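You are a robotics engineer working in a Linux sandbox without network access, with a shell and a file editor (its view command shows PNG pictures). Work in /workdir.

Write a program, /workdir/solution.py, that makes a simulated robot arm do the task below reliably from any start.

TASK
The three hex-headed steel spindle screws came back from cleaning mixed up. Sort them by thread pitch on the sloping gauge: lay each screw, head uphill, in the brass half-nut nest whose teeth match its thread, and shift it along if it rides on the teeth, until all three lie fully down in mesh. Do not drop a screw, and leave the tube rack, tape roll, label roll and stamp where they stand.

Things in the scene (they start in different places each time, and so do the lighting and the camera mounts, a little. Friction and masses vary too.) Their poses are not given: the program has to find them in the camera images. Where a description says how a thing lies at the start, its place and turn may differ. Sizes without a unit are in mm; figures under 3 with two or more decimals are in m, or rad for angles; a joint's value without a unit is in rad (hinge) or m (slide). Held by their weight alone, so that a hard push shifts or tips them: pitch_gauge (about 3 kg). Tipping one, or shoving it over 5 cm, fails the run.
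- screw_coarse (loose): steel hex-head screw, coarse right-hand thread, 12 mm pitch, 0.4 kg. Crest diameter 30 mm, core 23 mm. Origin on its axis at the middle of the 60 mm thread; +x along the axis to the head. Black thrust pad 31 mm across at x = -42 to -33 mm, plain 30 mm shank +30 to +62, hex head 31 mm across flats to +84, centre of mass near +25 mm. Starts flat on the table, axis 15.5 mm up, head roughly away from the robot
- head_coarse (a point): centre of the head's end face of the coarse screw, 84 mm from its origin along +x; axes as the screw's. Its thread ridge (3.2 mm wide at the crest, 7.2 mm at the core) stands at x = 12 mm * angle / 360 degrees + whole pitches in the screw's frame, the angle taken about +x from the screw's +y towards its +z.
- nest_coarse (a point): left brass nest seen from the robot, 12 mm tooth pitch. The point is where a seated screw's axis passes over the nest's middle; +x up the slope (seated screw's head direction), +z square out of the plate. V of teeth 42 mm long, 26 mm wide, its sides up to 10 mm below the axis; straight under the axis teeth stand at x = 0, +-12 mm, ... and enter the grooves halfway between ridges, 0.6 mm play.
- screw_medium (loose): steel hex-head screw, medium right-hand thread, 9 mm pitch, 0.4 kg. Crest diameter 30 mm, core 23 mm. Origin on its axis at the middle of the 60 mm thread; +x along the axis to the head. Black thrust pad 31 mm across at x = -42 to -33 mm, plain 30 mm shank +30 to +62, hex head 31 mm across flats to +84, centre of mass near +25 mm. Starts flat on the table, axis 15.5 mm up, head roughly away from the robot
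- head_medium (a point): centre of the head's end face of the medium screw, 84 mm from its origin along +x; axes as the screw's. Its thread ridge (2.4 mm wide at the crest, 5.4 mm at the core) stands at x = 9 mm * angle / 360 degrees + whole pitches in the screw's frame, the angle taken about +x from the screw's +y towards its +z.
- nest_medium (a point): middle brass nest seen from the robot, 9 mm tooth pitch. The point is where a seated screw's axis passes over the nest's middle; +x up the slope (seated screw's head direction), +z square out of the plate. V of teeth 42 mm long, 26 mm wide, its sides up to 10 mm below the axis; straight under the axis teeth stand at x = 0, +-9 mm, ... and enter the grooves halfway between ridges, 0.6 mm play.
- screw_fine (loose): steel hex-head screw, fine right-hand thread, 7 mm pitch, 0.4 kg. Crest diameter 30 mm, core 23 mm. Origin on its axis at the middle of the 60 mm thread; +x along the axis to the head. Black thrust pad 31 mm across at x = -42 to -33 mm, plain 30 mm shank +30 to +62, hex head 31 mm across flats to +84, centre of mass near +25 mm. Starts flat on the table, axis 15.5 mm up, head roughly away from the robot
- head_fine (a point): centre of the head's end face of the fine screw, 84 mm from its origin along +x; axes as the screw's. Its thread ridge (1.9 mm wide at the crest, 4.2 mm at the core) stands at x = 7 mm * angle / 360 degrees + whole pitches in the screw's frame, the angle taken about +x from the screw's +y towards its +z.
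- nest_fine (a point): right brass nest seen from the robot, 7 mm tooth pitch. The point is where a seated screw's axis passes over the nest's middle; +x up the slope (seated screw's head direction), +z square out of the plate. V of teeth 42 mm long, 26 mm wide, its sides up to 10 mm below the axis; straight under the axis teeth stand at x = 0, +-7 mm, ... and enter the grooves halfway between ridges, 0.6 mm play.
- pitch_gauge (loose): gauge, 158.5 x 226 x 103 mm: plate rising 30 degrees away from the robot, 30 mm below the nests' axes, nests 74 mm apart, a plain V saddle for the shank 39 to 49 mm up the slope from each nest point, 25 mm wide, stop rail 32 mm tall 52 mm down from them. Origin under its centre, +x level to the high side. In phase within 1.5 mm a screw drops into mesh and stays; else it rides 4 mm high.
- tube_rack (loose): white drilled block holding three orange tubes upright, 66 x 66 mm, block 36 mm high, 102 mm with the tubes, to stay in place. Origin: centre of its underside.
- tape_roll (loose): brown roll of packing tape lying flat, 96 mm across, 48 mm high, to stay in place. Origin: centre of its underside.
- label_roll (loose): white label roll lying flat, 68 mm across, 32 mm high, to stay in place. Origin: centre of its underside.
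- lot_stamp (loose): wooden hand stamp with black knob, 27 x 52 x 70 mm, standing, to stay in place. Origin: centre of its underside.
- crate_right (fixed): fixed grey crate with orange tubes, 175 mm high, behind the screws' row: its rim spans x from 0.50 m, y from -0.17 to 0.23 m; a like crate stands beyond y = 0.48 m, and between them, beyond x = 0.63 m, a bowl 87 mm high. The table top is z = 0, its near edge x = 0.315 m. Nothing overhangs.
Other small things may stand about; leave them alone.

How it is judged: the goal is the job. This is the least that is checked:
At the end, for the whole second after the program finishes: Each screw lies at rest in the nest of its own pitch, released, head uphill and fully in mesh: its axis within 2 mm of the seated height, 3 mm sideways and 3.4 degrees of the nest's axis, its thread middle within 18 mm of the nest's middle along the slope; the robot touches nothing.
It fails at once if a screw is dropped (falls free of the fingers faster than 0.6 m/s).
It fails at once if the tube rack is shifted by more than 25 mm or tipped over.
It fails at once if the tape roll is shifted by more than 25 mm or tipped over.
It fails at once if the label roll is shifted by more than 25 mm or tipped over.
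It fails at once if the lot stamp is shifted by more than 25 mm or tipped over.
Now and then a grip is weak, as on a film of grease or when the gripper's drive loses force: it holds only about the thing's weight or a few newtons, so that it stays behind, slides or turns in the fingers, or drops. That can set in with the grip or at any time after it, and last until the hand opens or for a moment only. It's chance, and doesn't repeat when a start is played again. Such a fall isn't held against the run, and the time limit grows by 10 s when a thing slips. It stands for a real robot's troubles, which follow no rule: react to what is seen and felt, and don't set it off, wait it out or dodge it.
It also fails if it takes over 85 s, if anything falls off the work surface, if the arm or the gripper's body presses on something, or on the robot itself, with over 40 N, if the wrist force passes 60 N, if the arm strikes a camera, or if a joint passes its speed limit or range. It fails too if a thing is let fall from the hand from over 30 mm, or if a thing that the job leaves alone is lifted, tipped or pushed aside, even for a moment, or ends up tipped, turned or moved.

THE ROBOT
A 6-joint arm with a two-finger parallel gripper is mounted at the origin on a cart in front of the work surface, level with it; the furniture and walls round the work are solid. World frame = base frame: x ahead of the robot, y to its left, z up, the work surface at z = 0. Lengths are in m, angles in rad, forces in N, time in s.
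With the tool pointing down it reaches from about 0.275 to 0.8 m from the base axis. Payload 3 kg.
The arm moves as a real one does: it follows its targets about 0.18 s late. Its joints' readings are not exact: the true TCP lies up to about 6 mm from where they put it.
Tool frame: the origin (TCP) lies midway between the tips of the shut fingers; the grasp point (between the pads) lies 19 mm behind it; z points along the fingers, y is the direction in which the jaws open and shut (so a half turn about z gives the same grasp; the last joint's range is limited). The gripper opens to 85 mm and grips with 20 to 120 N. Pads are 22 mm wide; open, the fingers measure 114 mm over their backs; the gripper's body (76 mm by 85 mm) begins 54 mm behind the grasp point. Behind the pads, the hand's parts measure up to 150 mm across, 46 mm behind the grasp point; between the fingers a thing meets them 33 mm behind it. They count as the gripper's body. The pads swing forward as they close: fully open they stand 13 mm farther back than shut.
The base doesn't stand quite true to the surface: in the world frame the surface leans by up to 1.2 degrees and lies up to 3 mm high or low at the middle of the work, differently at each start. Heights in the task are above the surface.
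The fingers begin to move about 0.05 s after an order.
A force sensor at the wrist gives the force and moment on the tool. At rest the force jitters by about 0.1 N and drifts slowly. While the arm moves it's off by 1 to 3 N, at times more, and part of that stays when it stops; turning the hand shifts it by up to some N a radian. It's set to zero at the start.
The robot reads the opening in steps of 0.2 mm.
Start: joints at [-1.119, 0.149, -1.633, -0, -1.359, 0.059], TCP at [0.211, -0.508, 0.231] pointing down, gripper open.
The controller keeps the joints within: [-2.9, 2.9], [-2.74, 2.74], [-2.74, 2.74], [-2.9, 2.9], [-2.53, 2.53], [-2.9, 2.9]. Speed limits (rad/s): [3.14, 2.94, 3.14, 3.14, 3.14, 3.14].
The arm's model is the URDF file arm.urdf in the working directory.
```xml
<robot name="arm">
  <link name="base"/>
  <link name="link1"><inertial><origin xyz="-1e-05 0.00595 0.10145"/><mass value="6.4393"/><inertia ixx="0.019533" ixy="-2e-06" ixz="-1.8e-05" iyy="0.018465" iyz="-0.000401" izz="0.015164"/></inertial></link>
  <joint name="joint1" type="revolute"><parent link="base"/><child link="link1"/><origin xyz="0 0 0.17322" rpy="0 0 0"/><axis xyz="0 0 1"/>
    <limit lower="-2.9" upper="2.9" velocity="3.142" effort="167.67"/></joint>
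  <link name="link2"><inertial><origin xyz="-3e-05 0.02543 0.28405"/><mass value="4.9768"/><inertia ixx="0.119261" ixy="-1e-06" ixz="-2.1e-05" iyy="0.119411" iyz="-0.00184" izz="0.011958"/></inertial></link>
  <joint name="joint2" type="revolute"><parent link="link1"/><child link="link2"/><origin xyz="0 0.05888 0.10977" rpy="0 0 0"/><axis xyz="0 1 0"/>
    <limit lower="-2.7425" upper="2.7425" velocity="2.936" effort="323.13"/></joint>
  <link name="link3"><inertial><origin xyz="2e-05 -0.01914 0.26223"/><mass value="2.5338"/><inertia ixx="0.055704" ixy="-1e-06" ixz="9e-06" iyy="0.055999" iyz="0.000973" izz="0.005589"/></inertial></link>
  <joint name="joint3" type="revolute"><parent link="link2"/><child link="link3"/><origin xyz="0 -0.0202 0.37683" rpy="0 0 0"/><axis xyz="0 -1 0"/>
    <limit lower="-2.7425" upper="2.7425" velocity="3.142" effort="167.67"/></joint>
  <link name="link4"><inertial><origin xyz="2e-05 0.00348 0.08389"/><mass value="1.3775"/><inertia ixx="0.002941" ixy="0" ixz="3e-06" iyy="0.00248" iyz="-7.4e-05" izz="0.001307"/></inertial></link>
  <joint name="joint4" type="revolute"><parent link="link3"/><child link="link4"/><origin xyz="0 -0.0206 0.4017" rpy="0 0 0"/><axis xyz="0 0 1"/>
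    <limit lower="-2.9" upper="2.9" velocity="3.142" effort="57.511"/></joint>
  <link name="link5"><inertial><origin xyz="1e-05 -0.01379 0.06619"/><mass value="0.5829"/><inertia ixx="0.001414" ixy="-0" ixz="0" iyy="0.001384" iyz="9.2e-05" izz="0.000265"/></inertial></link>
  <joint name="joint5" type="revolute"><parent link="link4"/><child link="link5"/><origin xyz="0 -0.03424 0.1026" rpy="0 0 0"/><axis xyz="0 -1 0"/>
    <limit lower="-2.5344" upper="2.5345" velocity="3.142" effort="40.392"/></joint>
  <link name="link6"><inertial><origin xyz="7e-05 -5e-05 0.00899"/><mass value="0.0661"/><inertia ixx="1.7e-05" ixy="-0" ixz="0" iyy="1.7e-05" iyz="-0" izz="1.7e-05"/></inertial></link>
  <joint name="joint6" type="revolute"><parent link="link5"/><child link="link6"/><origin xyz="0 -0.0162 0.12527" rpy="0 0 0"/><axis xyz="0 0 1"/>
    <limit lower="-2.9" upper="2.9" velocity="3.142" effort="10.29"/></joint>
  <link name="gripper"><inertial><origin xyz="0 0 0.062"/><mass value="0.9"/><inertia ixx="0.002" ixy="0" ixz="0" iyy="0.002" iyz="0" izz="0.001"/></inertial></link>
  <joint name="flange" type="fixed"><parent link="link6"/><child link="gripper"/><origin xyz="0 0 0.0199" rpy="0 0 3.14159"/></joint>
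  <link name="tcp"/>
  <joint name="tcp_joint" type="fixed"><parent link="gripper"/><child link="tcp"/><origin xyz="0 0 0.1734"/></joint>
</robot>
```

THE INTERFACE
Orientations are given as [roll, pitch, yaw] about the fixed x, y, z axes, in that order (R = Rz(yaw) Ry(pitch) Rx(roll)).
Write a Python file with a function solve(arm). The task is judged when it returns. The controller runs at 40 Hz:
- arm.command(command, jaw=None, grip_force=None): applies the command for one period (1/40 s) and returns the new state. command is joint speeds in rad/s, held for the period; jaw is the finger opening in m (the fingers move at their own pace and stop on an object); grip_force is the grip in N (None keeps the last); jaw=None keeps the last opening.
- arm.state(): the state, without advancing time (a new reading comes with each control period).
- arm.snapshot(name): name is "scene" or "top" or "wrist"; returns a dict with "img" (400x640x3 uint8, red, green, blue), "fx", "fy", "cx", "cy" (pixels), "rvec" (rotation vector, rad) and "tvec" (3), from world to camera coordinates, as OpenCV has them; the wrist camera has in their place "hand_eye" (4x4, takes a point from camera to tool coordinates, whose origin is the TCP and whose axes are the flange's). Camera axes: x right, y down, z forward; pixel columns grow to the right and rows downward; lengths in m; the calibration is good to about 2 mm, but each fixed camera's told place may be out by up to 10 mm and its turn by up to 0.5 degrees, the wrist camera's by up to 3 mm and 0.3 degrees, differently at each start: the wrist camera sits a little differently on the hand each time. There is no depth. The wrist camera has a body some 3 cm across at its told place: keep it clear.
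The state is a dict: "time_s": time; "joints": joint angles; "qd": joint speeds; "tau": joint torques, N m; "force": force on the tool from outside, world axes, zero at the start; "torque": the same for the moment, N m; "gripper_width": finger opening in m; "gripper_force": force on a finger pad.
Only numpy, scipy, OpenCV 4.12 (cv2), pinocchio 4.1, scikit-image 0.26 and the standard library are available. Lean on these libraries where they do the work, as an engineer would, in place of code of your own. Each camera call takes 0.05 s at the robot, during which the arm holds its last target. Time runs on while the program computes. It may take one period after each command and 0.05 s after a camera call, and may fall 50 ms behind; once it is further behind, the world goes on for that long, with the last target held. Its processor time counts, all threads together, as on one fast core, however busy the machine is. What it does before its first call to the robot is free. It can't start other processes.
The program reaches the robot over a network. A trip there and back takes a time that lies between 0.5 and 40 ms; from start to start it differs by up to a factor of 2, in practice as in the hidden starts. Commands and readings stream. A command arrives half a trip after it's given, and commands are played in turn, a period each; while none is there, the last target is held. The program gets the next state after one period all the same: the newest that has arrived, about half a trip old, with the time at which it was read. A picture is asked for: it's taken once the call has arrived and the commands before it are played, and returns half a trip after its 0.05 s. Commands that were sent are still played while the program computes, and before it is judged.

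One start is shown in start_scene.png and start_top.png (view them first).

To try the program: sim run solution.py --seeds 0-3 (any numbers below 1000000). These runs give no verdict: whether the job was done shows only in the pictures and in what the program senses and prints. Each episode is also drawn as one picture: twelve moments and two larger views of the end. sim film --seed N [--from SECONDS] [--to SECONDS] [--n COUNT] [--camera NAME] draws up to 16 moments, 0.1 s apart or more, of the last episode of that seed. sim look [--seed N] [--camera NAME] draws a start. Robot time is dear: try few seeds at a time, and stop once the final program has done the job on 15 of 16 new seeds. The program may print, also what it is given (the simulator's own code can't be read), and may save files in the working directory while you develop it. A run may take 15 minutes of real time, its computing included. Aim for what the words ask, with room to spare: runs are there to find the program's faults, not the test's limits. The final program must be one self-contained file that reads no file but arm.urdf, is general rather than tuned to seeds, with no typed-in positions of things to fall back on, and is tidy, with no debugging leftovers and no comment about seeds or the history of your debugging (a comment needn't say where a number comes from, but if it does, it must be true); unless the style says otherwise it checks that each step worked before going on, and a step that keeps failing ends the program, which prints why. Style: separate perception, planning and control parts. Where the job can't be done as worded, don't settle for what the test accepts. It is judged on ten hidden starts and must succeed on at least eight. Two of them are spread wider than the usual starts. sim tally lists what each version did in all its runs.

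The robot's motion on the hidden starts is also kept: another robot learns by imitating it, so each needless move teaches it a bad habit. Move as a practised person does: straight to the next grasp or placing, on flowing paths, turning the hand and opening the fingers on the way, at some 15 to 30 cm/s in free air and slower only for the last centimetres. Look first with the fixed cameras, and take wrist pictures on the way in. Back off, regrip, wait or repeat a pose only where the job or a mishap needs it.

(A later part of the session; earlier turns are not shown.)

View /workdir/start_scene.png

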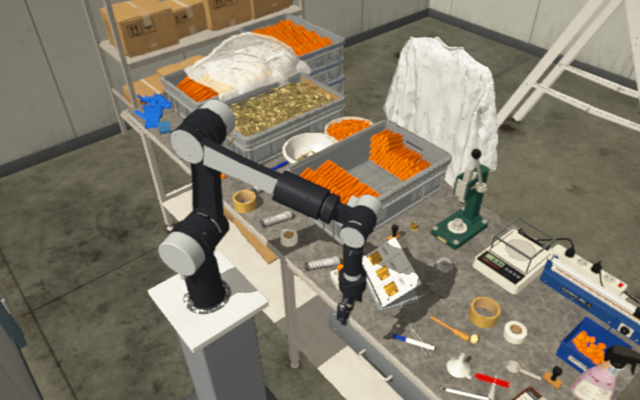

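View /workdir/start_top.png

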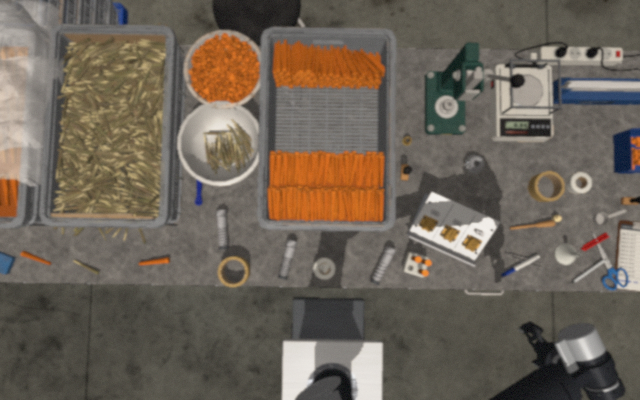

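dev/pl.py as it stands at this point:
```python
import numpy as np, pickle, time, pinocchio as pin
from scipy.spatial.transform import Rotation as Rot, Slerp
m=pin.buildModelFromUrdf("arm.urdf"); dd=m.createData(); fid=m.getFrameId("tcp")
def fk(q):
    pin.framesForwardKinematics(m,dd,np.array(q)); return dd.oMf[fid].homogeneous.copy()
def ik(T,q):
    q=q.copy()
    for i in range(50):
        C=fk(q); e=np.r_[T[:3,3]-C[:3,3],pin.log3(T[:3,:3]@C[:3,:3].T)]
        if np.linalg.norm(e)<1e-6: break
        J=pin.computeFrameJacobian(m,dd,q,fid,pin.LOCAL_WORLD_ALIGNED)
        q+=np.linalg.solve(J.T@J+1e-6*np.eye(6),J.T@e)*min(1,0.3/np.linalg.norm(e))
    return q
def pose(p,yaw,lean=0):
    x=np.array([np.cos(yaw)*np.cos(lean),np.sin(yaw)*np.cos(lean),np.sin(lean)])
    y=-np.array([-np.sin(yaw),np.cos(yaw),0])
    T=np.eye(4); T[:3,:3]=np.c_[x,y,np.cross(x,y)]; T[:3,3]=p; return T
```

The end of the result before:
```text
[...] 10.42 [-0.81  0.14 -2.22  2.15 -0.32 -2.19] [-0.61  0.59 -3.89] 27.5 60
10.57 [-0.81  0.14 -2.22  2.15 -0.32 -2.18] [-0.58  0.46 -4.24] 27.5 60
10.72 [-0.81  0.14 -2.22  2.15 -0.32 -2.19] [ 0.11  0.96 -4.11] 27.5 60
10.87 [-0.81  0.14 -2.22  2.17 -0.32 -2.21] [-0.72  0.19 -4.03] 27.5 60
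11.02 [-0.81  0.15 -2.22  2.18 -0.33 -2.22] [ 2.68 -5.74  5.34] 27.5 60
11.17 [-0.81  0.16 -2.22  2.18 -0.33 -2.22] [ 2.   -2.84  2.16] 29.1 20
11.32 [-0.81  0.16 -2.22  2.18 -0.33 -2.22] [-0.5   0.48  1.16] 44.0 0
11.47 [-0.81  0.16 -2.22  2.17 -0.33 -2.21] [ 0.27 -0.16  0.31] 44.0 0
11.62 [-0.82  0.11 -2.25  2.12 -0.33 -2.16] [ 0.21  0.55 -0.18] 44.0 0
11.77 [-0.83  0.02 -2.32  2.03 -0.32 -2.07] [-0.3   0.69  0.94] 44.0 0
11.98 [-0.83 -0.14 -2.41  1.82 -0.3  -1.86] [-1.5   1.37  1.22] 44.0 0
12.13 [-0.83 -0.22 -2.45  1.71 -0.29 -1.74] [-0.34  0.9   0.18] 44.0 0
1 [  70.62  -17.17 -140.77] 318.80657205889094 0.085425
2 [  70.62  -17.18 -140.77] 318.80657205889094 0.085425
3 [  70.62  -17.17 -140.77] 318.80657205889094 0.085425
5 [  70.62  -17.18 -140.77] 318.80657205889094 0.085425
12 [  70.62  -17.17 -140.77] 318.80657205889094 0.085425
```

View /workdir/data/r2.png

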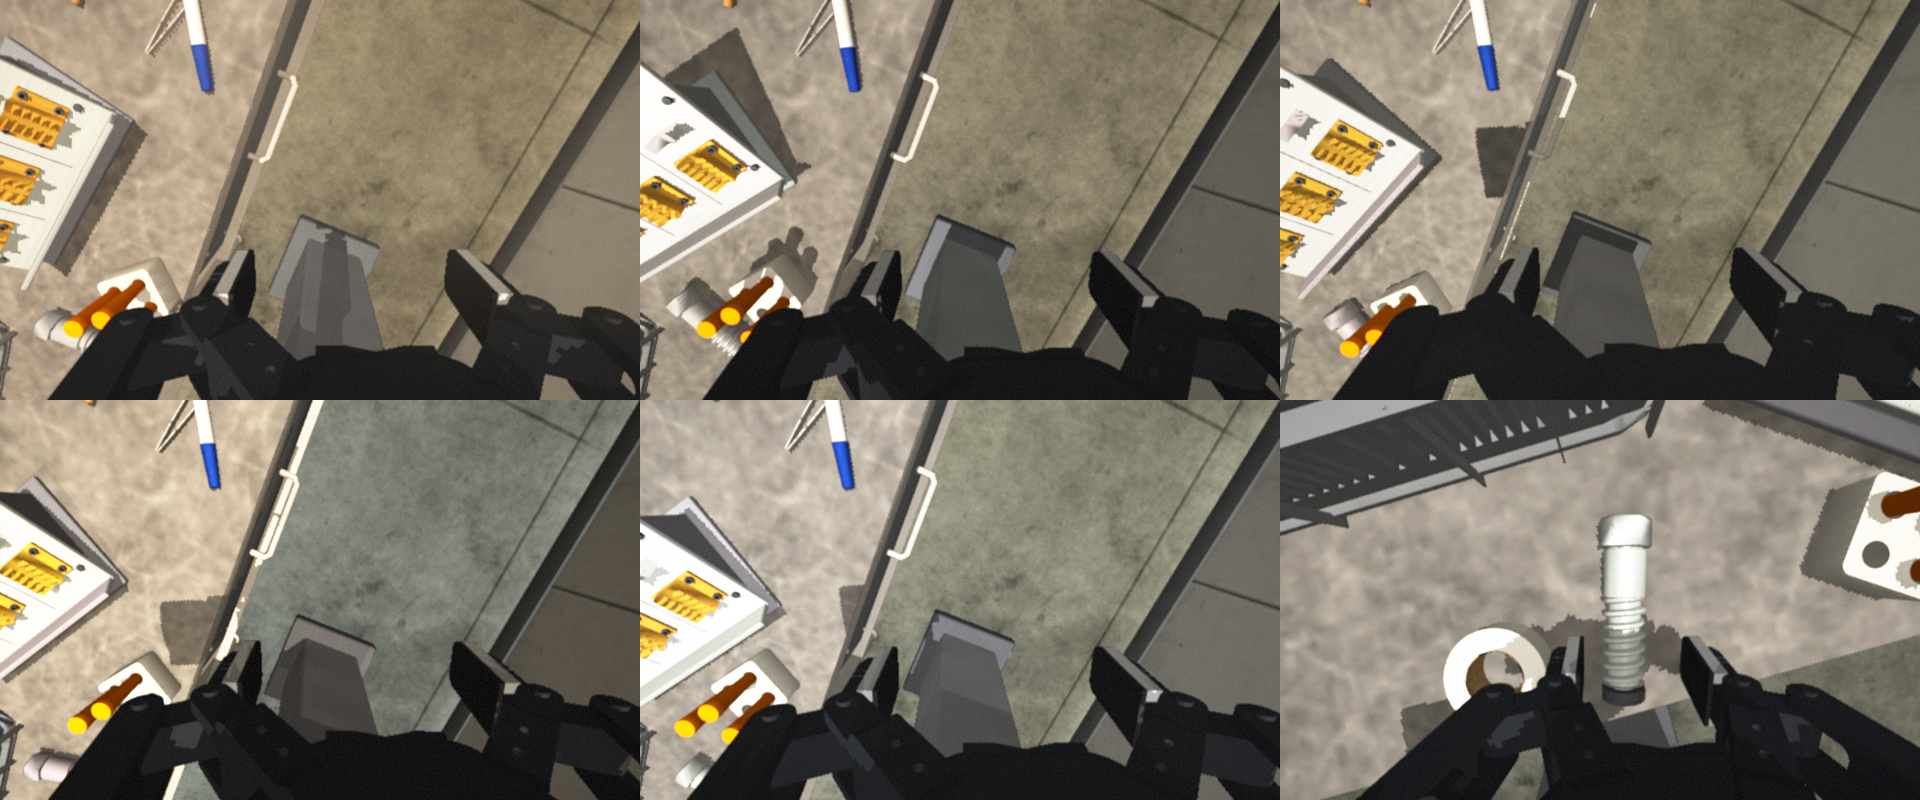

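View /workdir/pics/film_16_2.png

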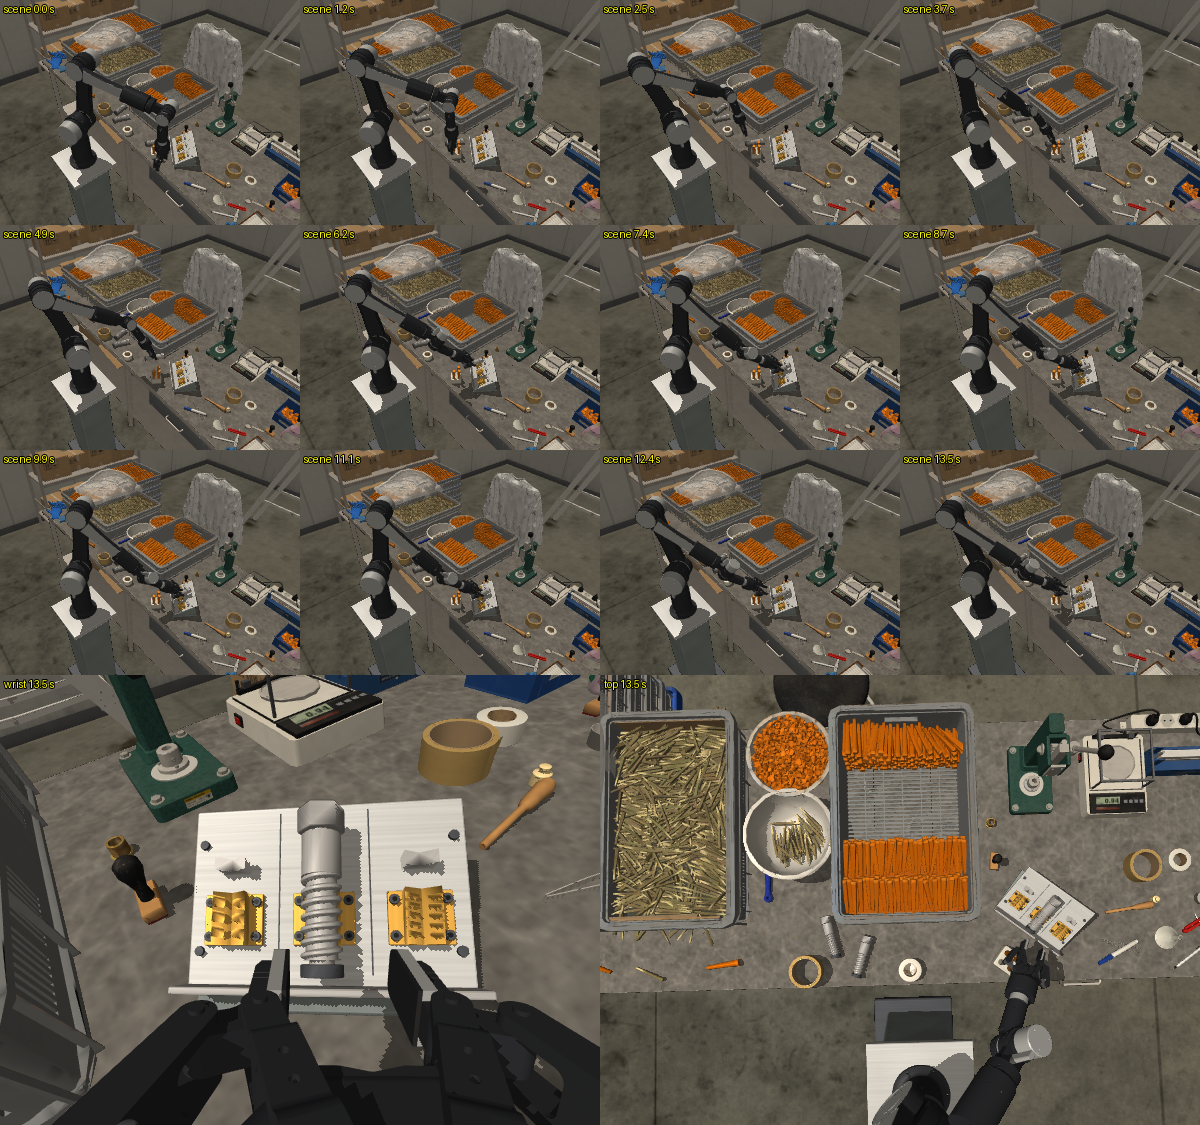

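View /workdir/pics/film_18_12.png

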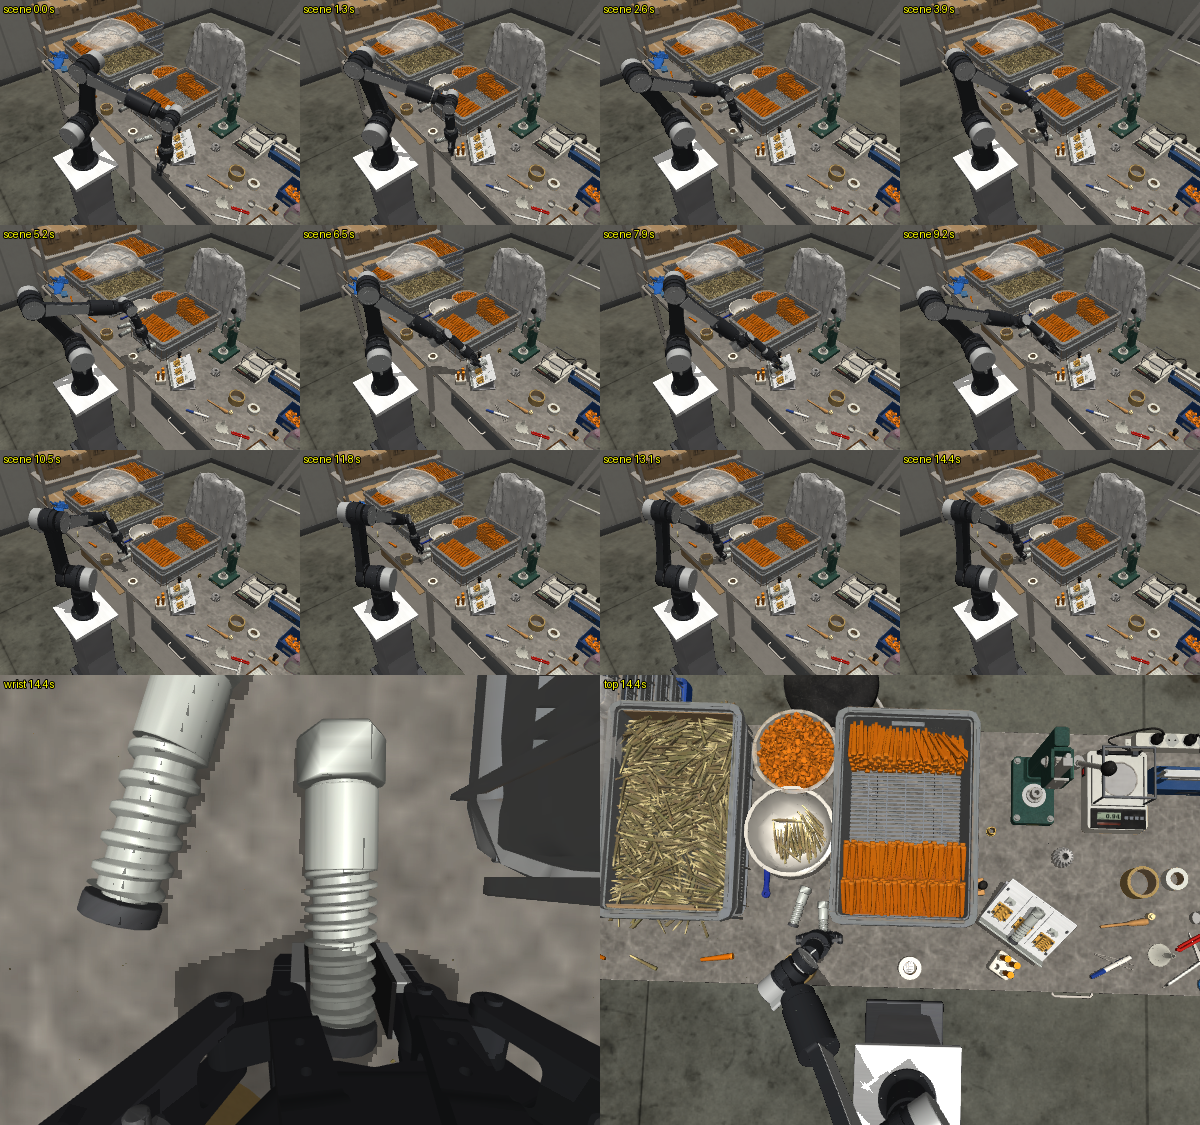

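```bash
cd /workdir; cat > dev/track.py <<'E'
import pickle,sys,numpy as np
from pl import fk
np.set_printoptions(linewidth=220,suppress=True,precision=1,floatmode='fixed')
D=pickle.load(open(f"data/run_{sys.argv[1]}.pkl","rb")); L=D['states']; a,b,k=map(float,sys.argv[2:5])
q0=np.array([-1.119, 0.149, -1.633, -0, -1.359, 0.059]); q0=L[0]['joints']
T=np.array([l['time_s'] for l in L]); Q=q0+np.cumsum([l['cmd'] for l in L],0)/40
G=[e for e in D['events'] if e[0]=='gauge' and e[1]<b][-1][4]
for i,l in enumerate(L):
    if a<=T[i]<=b and i%k==0:
        due=np.array([np.interp(T[i]-.18,T,q) for q in Q.T]); f=lambda q:(np.linalg.inv(G)@fk(q))[:3,3]*1e3
        print("%.2f"%T[i],"aim",f(Q[i]),"due",f(due),"is",f(l['joints']),"dq",(l['joints']-due)*1e3,"F",l['force']@G[:3,:3])
E
python dev/track.py 2 6.3 8.9 2; echo; python dev/track.py 12 6.3 7.9 2
```

```text
6.33 aim [22.1 -5.5 34.7] due [17.5 -2.3 58.1] is [15.4 -2.2 57.1] dq [  2.9   0.3  -0.7 -15.9   3.8   6.2] F [-3.2  0.4 -5.3]
6.45 aim [23.9 -4.7 29.7] due [21.1 -4.8 43.4] is [18.3 -4.3 43.3] dq [  6.0  -4.5  -0.5 -34.1   9.8  33.6] F [-2.1  0.3 -3.3]
6.50 aim [27.0 -3.0 26.5] due [21.9 -5.4 36.4] is [18.6 -5.4 37.7] dq [  6.5 -10.6  -2.1 -46.0  14.5  51.1] F [-2.4 -0.4 -4.0]
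6.55 aim [29.7 -1.5 23.3] due [22.4 -5.5 31.3] is [18.7 -6.2 33.4] dq [  5.9 -14.4  -3.2 -51.6  17.3  58.1] F [-3.1 -0.1 -4.1]
6.60 aim [31.8 -0.3 20.0] due [23.4 -5.0 30.3] is [20.1 -6.2 30.1] dq [  3.4  -5.6  -0.7 -33.2  13.2  36.7] F [-3.5 -0.9 -3.5]
6.65 aim [33.2  0.5 16.7] due [25.2 -4.0 28.4] is [22.8 -5.7 27.4] dq [  1.4  -1.2   0.9 -21.3  10.0  21.8] F [-3.4 -0.4 -3.7]
6.70 aim [34.0  0.9 13.5] due [28.1 -2.3 25.2] is [26.5 -5.1 24.9] dq [ -1.7  -2.2  -0.8 -11.2   6.7   8.3] F [-2.6  0.4 -3.7]
6.75 aim [34.4  1.1 10.7] due [30.6 -1.0 21.9] is [30.0 -4.5 22.3] dq [-4.0 -2.7 -1.2 -4.3  4.1 -0.2] F [-1.7  0.8 -3.1]
6.80 aim [34.5  1.2  8.1] due [32.4  0.0 18.6] is [32.5 -3.9 19.3] dq [-5.2 -2.9 -1.2 -0.9  2.7 -3.9] F [-1.7  0.7 -3.5]
6.92 aim [34.6  1.7  6.4] due [34.3  1.1 11.4] is [34.3 -2.5 12.2] dq [-4.9 -3.0 -1.4 -1.8  2.3 -0.1] F [-2.2  0.1 -3.3]
6.97 aim [34.9  2.1  4.8] due [34.5  1.2  8.8] is [34.0 -2.0  9.9] dq [-3.9 -4.9 -2.0 -7.4  3.6  7.0] F [-2.5  0.2 -3.4]
7.02 aim [35.1  2.4  3.4] due [34.5  1.3  7.8] is [33.9 -1.8  8.3] dq [-3.9 -3.1 -1.4 -5.8  3.1  5.0] F [-2.5 -0.0 -3.2]
7.07 aim [35.2  2.5  2.2] due [34.5  1.5  7.3] is [34.3 -1.5  7.0] dq [-3.8 -0.1 -0.0 -0.7  2.2 -0.2] F [-2.9 -0.1 -3.3]
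7.12 aim [35.3  2.6  1.1] due [34.7  1.9  5.7] is [34.8 -0.8  5.8] dq [-3.7 -0.8 -0.0 -1.2  1.6  0.7] F [-2.5  0.3 -3.0]
7.17 aim [35.3  2.6  0.2] due [34.9  2.2  4.2] is [35.4 -0.0  4.7] dq [-3.3 -1.3 -0.0 -1.3  0.6  0.9] F [-2.4  0.2 -2.9]
7.22 aim [35.2  2.7 -0.6] due [35.1  2.4  2.9] is [35.8  0.7  3.5] dq [-2.7 -1.4 -0.0 -1.1 -0.0  0.7] F [-2.7  0.2 -2.9]
7.27 aim [35.0  2.6 -1.4] due [35.3  2.5  1.8] is [35.9  1.3  2.4] dq [-1.9 -1.5 -0.0 -1.1  0.1  0.7] F [-2.5 -0.1 -2.7]
7.32 aim [34.9  2.6 -2.0] due [35.3  2.6  0.7] is [35.9  1.7  1.3] dq [-1.3 -1.4  0.0 -1.0  0.2  0.8] F [-2.9 -0.3 -3.1]
7.37 aim [34.8  2.4 -2.6] due [35.2  2.7 -0.2] is [35.7  2.0  0.3] dq [-0.9 -1.2  0.0 -1.1  0.3  0.9] F [-3.4  0.4 -2.7]
7.42 aim [34.8  2.2 -3.1] due [35.1  2.7 -0.9] is [35.4  2.2 -0.6] dq [-0.6 -1.0  0.0 -1.2  0.5  1.0] F [-3.4  0.1 -2.7]
7.47 aim [34.8  2.1 -3.5] due [35.0  2.6 -1.6] is [35.2  2.4 -1.3] dq [-0.1 -0.9  0.0 -1.4  0.7  1.2] F [-4.0 -0.1 -2.5]
7.52 aim [34.9  1.8 -3.9] due [34.8  2.5 -2.3] is [35.0  2.6 -2.0] dq [ 0.4 -0.8  0.1 -1.5  0.7  1.4] F [-4.2 -0.4 -2.1]
7.57 aim [34.9  1.6 -4.3] due [34.8  2.3 -2.8] is [35.0  2.8 -2.5] dq [ 0.9 -0.8  0.2 -1.3  0.7  1.2] F [-4.3 -1.8  0.4]
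7.62 aim [34.9  1.6 -3.0] due [34.8  2.2 -3.3] is [35.2  2.8 -2.9] dq [ 1.3 -0.9  0.4 -1.1  0.9  1.0] F [-7.1 -4.7  8.9]
7.67 aim [34.9  1.6 -2.7] due [34.8  2.0 -3.7] is [35.5  2.9 -3.1] dq [ 1.9 -1.5  0.4 -1.2  1.0  1.9] F [-5.6 -3.5  5.7]
7.72 aim [34.9  1.6 -1.0] due [34.9  1.7 -4.1] is [35.5  2.9 -3.1] dq [ 2.4 -2.8 -0.1 -2.0  1.7  3.1] F [-6.6 -3.2  4.3]
7.77 aim [34.9  1.6  1.0] due [34.9  1.6 -3.2] is [35.5  2.9 -3.1] dq [ 2.5  0.0  0.7  2.9  0.5 -2.1] F [-6.6 -3.3  4.3]
7.82 aim [34.1  1.5  2.5] due [34.9  1.6 -3.0] is [35.5  2.9 -3.1] dq [ 2.4  1.0  1.0  4.2  0.2 -0.2] F [-6.3 -4.5  3.6]
7.87 aim [32.9  1.3  2.5] due [34.9  1.6 -2.1] is [35.4  3.0 -3.0] dq [ 2.1  3.4  1.9  5.1 -1.1  1.7] F [-4.1 -4.9  0.9]
7.92 aim [32.9  1.3  2.5] due [34.9  1.6 -0.2] is [35.7  3.2 -2.2] dq [ 1.6  7.8  3.9  8.3 -4.1 -3.5] F [-9.7 -1.1 -2.2]
7.97 aim [32.9  1.3  2.5] due [34.9  1.6  1.8] is [36.5  3.3 -1.0] dq [  1.0  11.9   6.1  13.6  -7.2 -11.5] F [-8.7 -1.1 -1.5]
8.02 aim [32.9  1.3  2.5] due [33.4  1.4  2.5] is [37.0  3.4 -0.0] dq [ 2.1 12.7  9.6 11.9 -6.1 -8.8] F [-7.4 -0.8 -1.8]
8.07 aim [32.9  1.3  2.5] due [32.9  1.3  2.5] is [37.2  3.4  0.6] dq [ 2.6 11.4 10.2 10.0 -5.3 -5.8] F [-6.9 -0.3 -1.6]
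8.12 aim [32.9  1.3  2.5] due [32.9  1.3  2.5] is [37.1  3.5  1.0] dq [ 2.6 10.2  9.5  9.1 -5.4 -4.4] F [-4.7 -0.4 -2.1]
8.17 aim [32.9  1.3  2.5] due [32.9  1.3  2.5] is [36.9  3.6  1.4] dq [ 2.6  8.7  8.5  7.3 -5.4 -3.3] F [-2.9 -0.1 -3.1]
8.22 aim [32.6  1.3  2.0] due [32.9  1.3  2.5] is [36.6  3.7  1.9] dq [ 2.6  6.8  7.3  5.6 -5.4 -2.5] F [-2.7  0.1 -3.2]
8.27 aim [32.2  1.1  0.9] due [32.9  1.3  2.5] is [36.3  3.8  2.4] dq [ 2.6  5.1  6.0  4.4 -5.4 -2.1] F [-2.9 -0.1 -3.1]
8.32 aim [32.1  0.9 -0.0] due [32.9  1.3  2.5] is [35.9  3.9  2.6] dq [ 2.6  4.0  4.7  4.2 -5.4 -2.1] F [-2.5  0.1 -3.1]
8.37 aim [32.0  0.7 -0.8] due [32.9  1.3  2.5] is [35.2  4.0  2.4] dq [ 2.6  3.9  3.8  4.2 -5.4 -3.0] F [-3.1  0.0 -3.2]
8.42 aim [32.1  0.4 -1.5] due [32.4  1.2  1.5] is [34.7  4.0  2.3] dq [ 3.5  0.6  3.2 -2.2 -3.1 -0.4] F [-2.5  0.2 -3.6]
8.47 aim [32.1  0.2 -2.1] due [32.1  1.1  0.5] is [34.7  4.0  2.3] dq [ 4.4 -2.8  2.5 -6.3 -0.9  1.4] F [-2.3  0.3 -3.7]
8.52 aim [32.2  0.1 -2.7] due [32.0  0.8 -0.3] is [35.2  3.6  2.4] dq [ 4.7 -5.8  1.8 -5.7  0.8  2.0] F [-2.3 -0.1 -3.1]
8.57 aim [32.2  0.1 -3.2] due [32.1  0.6 -1.1] is [35.2  2.8  2.0] dq [ 4.4 -7.4  0.8 -3.9  2.3  1.9] F [-2.3 -0.1 -3.2]
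8.62 aim [32.2  0.0 -3.6] due [32.1  0.4 -1.8] is [34.4  1.9  1.0] dq [ 3.7 -7.4 -0.2 -2.8  3.5  1.4] F [-2.5 -0.4 -3.3]
8.67 aim [32.2  0.1 -4.0] due [32.2  0.2 -2.4] is [33.2  1.0 -0.4] dq [ 2.9 -6.3 -1.0 -2.3  4.5  1.1] F [-2.5  0.4 -3.2]
8.72 aim [32.3  0.3 -4.4] due [32.2  0.1 -2.9] is [32.9  0.7 -1.3] dq [ 2.1 -5.3 -1.4 -1.1  3.4  0.8] F [10.2 -1.5  3.1]
8.77 aim [32.3  0.3 -1.8] due [32.2  0.0 -3.4] is [33.0  0.8 -1.6] dq [ 1.2 -4.8 -1.9  0.7 -0.0  0.3] F [10.8 -3.3  3.7]
8.82 aim [32.3  0.3 -1.5] due [32.2  0.1 -3.8] is [33.1  0.8 -1.8] dq [ 0.8 -5.2 -2.1  0.0 -0.6  2.2] F [10.6 -1.4  3.2]
8.87 aim [32.3  0.3  0.2] due [32.2  0.2 -4.2] is [33.1  0.7 -1.8] dq [ 0.6 -6.6 -2.6 -2.4 -0.1  4.6] F [10.3 -1.3  3.5]

6.33 aim [33.6 -0.8 12.9] due [25.8  0.5 23.9] is [26.2 -1.5 27.0] dq [  1.0  -9.1  -1.5  17.7  -7.6 -19.6] F [-2.2 -1.1 -3.4]
6.38 aim [34.5 -0.9  9.8] due [27.9  0.2 21.8] is [29.0 -1.5 24.0] dq [-0.4 -5.7 -0.7  5.3 -4.7 -6.9] F [-1.3 -0.2 -3.4]
6.42 aim [34.8 -1.0  7.0] due [30.7 -0.3 18.3] is [31.7 -1.6 20.9] dq [ 0.5 -7.0 -1.9  3.9 -5.0 -4.9] F [-1.3 -0.6 -3.6]
6.47 aim [34.9 -1.0  4.4] due [32.7 -0.6 14.9] is [33.7 -1.8 17.7] dq [ 0.9 -7.7 -2.3  3.8 -5.2 -4.6] F [-0.9  0.2 -3.1]
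6.59 aim [35.1 -0.6  2.7] due [34.8 -1.0  7.7] is [35.6 -2.2 10.8] dq [ 1.3 -8.4 -2.6  7.4 -5.6 -9.5] F [-1.7 -0.6 -3.7]
6.64 aim [35.3 -0.3  1.1] due [34.9 -1.0  5.1] is [35.7 -2.3  8.6] dq [  1.9  -9.9  -2.9  14.3  -6.3 -15.9] F [-1.3 -0.6 -2.9]
6.69 aim [35.6 -0.2 -0.2] due [34.9 -0.9  4.1] is [35.8 -2.2  7.0] dq [  1.2  -8.0  -2.2  10.6  -5.1 -10.8] F [-1.4 -0.8 -2.5]
6.74 aim [35.5 -0.1 -1.4] due [35.0 -0.8  3.6] is [36.1 -1.7  5.4] dq [ 0.1 -4.5 -0.8  2.2 -3.1 -2.3] F [-1.3 -0.0 -2.4]
6.79 aim [35.3 -0.1 -2.4] due [35.2 -0.5  2.1] is [36.5 -1.2  3.8] dq [-0.0 -4.3 -0.6  1.9 -2.2 -2.4] F [-1.5 -0.0 -2.7]
6.84 aim [35.2 -0.1 -3.4] due [35.4 -0.3  0.6] is [36.6 -0.8  2.2] dq [-0.0 -4.0 -0.7  1.4 -1.6 -2.3] F [-1.5  0.1 -3.4]
6.89 aim [35.1 -0.3 -4.2] due [35.6 -0.1 -0.7] is [36.6 -0.5  0.7] dq [-0.1 -3.5 -0.7  0.6 -1.1 -1.7] F [-1.7 -0.1 -3.0]
6.94 aim [35.1 -0.4 -4.9] due [35.4 -0.1 -1.8] is [36.3 -0.3 -0.7] dq [-0.0 -2.7 -0.3  1.2 -0.9 -2.2] F [-1.3  0.1 -2.8]
6.99 aim [35.0 -0.5 -5.5] due [35.3 -0.1 -2.8] is [36.1 -0.3 -1.9] dq [ 0.1 -2.1 -0.1  1.5 -0.7 -2.4] F [-1.4  0.5 -2.9]
7.04 aim [35.0 -0.6 -6.1] due [35.2 -0.2 -3.7] is [35.9 -0.3 -3.0] dq [ 0.1 -1.7  0.1  1.6 -0.7 -2.4] F [-1.7  0.2 -3.4]
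7.09 aim [35.0 -0.6 -6.6] due [35.1 -0.3 -4.5] is [35.7 -0.4 -3.8] dq [ 0.2 -1.4  0.1  1.4 -0.6 -2.0] F [-1.3 -0.1 -3.0]
7.14 aim [35.0 -0.7 -7.0] due [35.0 -0.4 -5.2] is [35.7 -0.5 -4.6] dq [ 0.2 -1.2  0.2  1.3 -0.5 -1.8] F [-1.6 -0.5 -2.9]
7.19 aim [35.0 -0.8 -7.4] due [35.0 -0.5 -5.8] is [35.7 -0.5 -5.2] dq [ 0.2 -1.1  0.3  1.1 -0.4 -1.6] F [-1.6 -0.5 -2.6]
7.24 aim [35.0 -0.8 -7.8] due [35.0 -0.6 -6.3] is [35.7 -0.6 -5.8] dq [ 0.1 -1.0  0.4  1.0 -0.4 -1.4] F [-1.6 -0.5 -2.5]
7.29 aim [35.0 -0.8 -8.2] due [35.0 -0.7 -6.7] is [35.7 -0.7 -6.3] dq [ 0.1 -0.9  0.4  0.8 -0.3 -1.0] F [-1.9 -0.6 -2.7]
7.34 aim [35.0 -0.9 -8.6] due [35.0 -0.7 -7.2] is [35.7 -0.7 -6.7] dq [ 0.1 -0.8  0.5  0.4 -0.2 -0.5] F [-1.5 -0.8 -2.7]
7.39 aim [35.0 -0.9 -9.0] due [35.0 -0.8 -7.6] is [35.7 -0.8 -7.1] dq [ 0.0 -0.7  0.5  0.1 -0.2 -0.2] F [-1.3 -0.6 -2.5]
7.44 aim [34.9 -0.9 -9.4] due [35.0 -0.8 -8.0] is [35.7 -0.8 -7.5] dq [ 0.0 -0.7  0.5 -0.1 -0.1 -0.0] F [-1.3 -0.7 -2.6]
7.49 aim [34.9 -0.9 -9.8] due [35.0 -0.8 -8.4] is [35.7 -0.8 -7.9] dq [ 0.0 -0.6  0.5 -0.1 -0.1  0.0] F [-1.5 -0.7 -2.6]
7.54 aim [ 34.9  -0.9 -10.2] due [35.0 -0.9 -8.8] is [35.7 -0.8 -8.4] dq [ 0.0 -0.6  0.5 -0.2 -0.1  0.1] F [-1.4 -0.6 -2.8]
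7.59 aim [ 34.9  -0.9 -10.6] due [34.9 -0.9 -9.2] is [35.7 -0.8 -8.8] dq [ 0.0 -0.6  0.5 -0.2 -0.0  0.1] F [-1.3 -0.4 -2.5]
7.64 aim [ 34.9  -1.0 -11.0] due [34.9 -0.9 -9.6] is [35.7 -0.9 -9.2] dq [-0.0 -0.6  0.6 -0.2 -0.2  0.0] F [-1.6 -1.3 -0.7]
7.69 aim [34.9 -0.9 -9.8] due [ 34.9  -0.9 -10.0] is [35.8 -1.2 -9.5] dq [-0.2 -0.7  0.7 -0.2 -0.7  0.0] F [-1.8 -3.3  2.9]
7.74 aim [34.9 -0.9 -9.8] due [ 34.9  -0.9 -10.4] is [36.0 -1.4 -9.7] dq [-0.3 -0.9  0.8  0.1 -1.2 -0.2] F [-4.1 -2.2 10.8]
7.79 aim [34.9 -0.9 -9.8] due [ 34.9  -1.0 -10.8] is [36.2 -1.4 -9.7] dq [ 0.1 -1.9  0.7  2.8 -1.6 -3.4] F [-3.4 -1.6  7.8]
7.84 aim [34.9 -0.9 -9.8] due [ 34.9  -0.9 -11.2] is [36.2 -1.4 -9.7] dq [ 0.6 -3.1  0.3  6.4 -1.9 -6.9] F [ 0.7 -0.4  0.3]
7.89 aim [34.9 -0.9 -9.8] due [34.9 -0.9 -9.8] is [36.2 -1.4 -9.7] dq [-1.1  0.9  1.6 -5.7 -0.5  4.3] F [ 0.6 -0.5  0.3]
```

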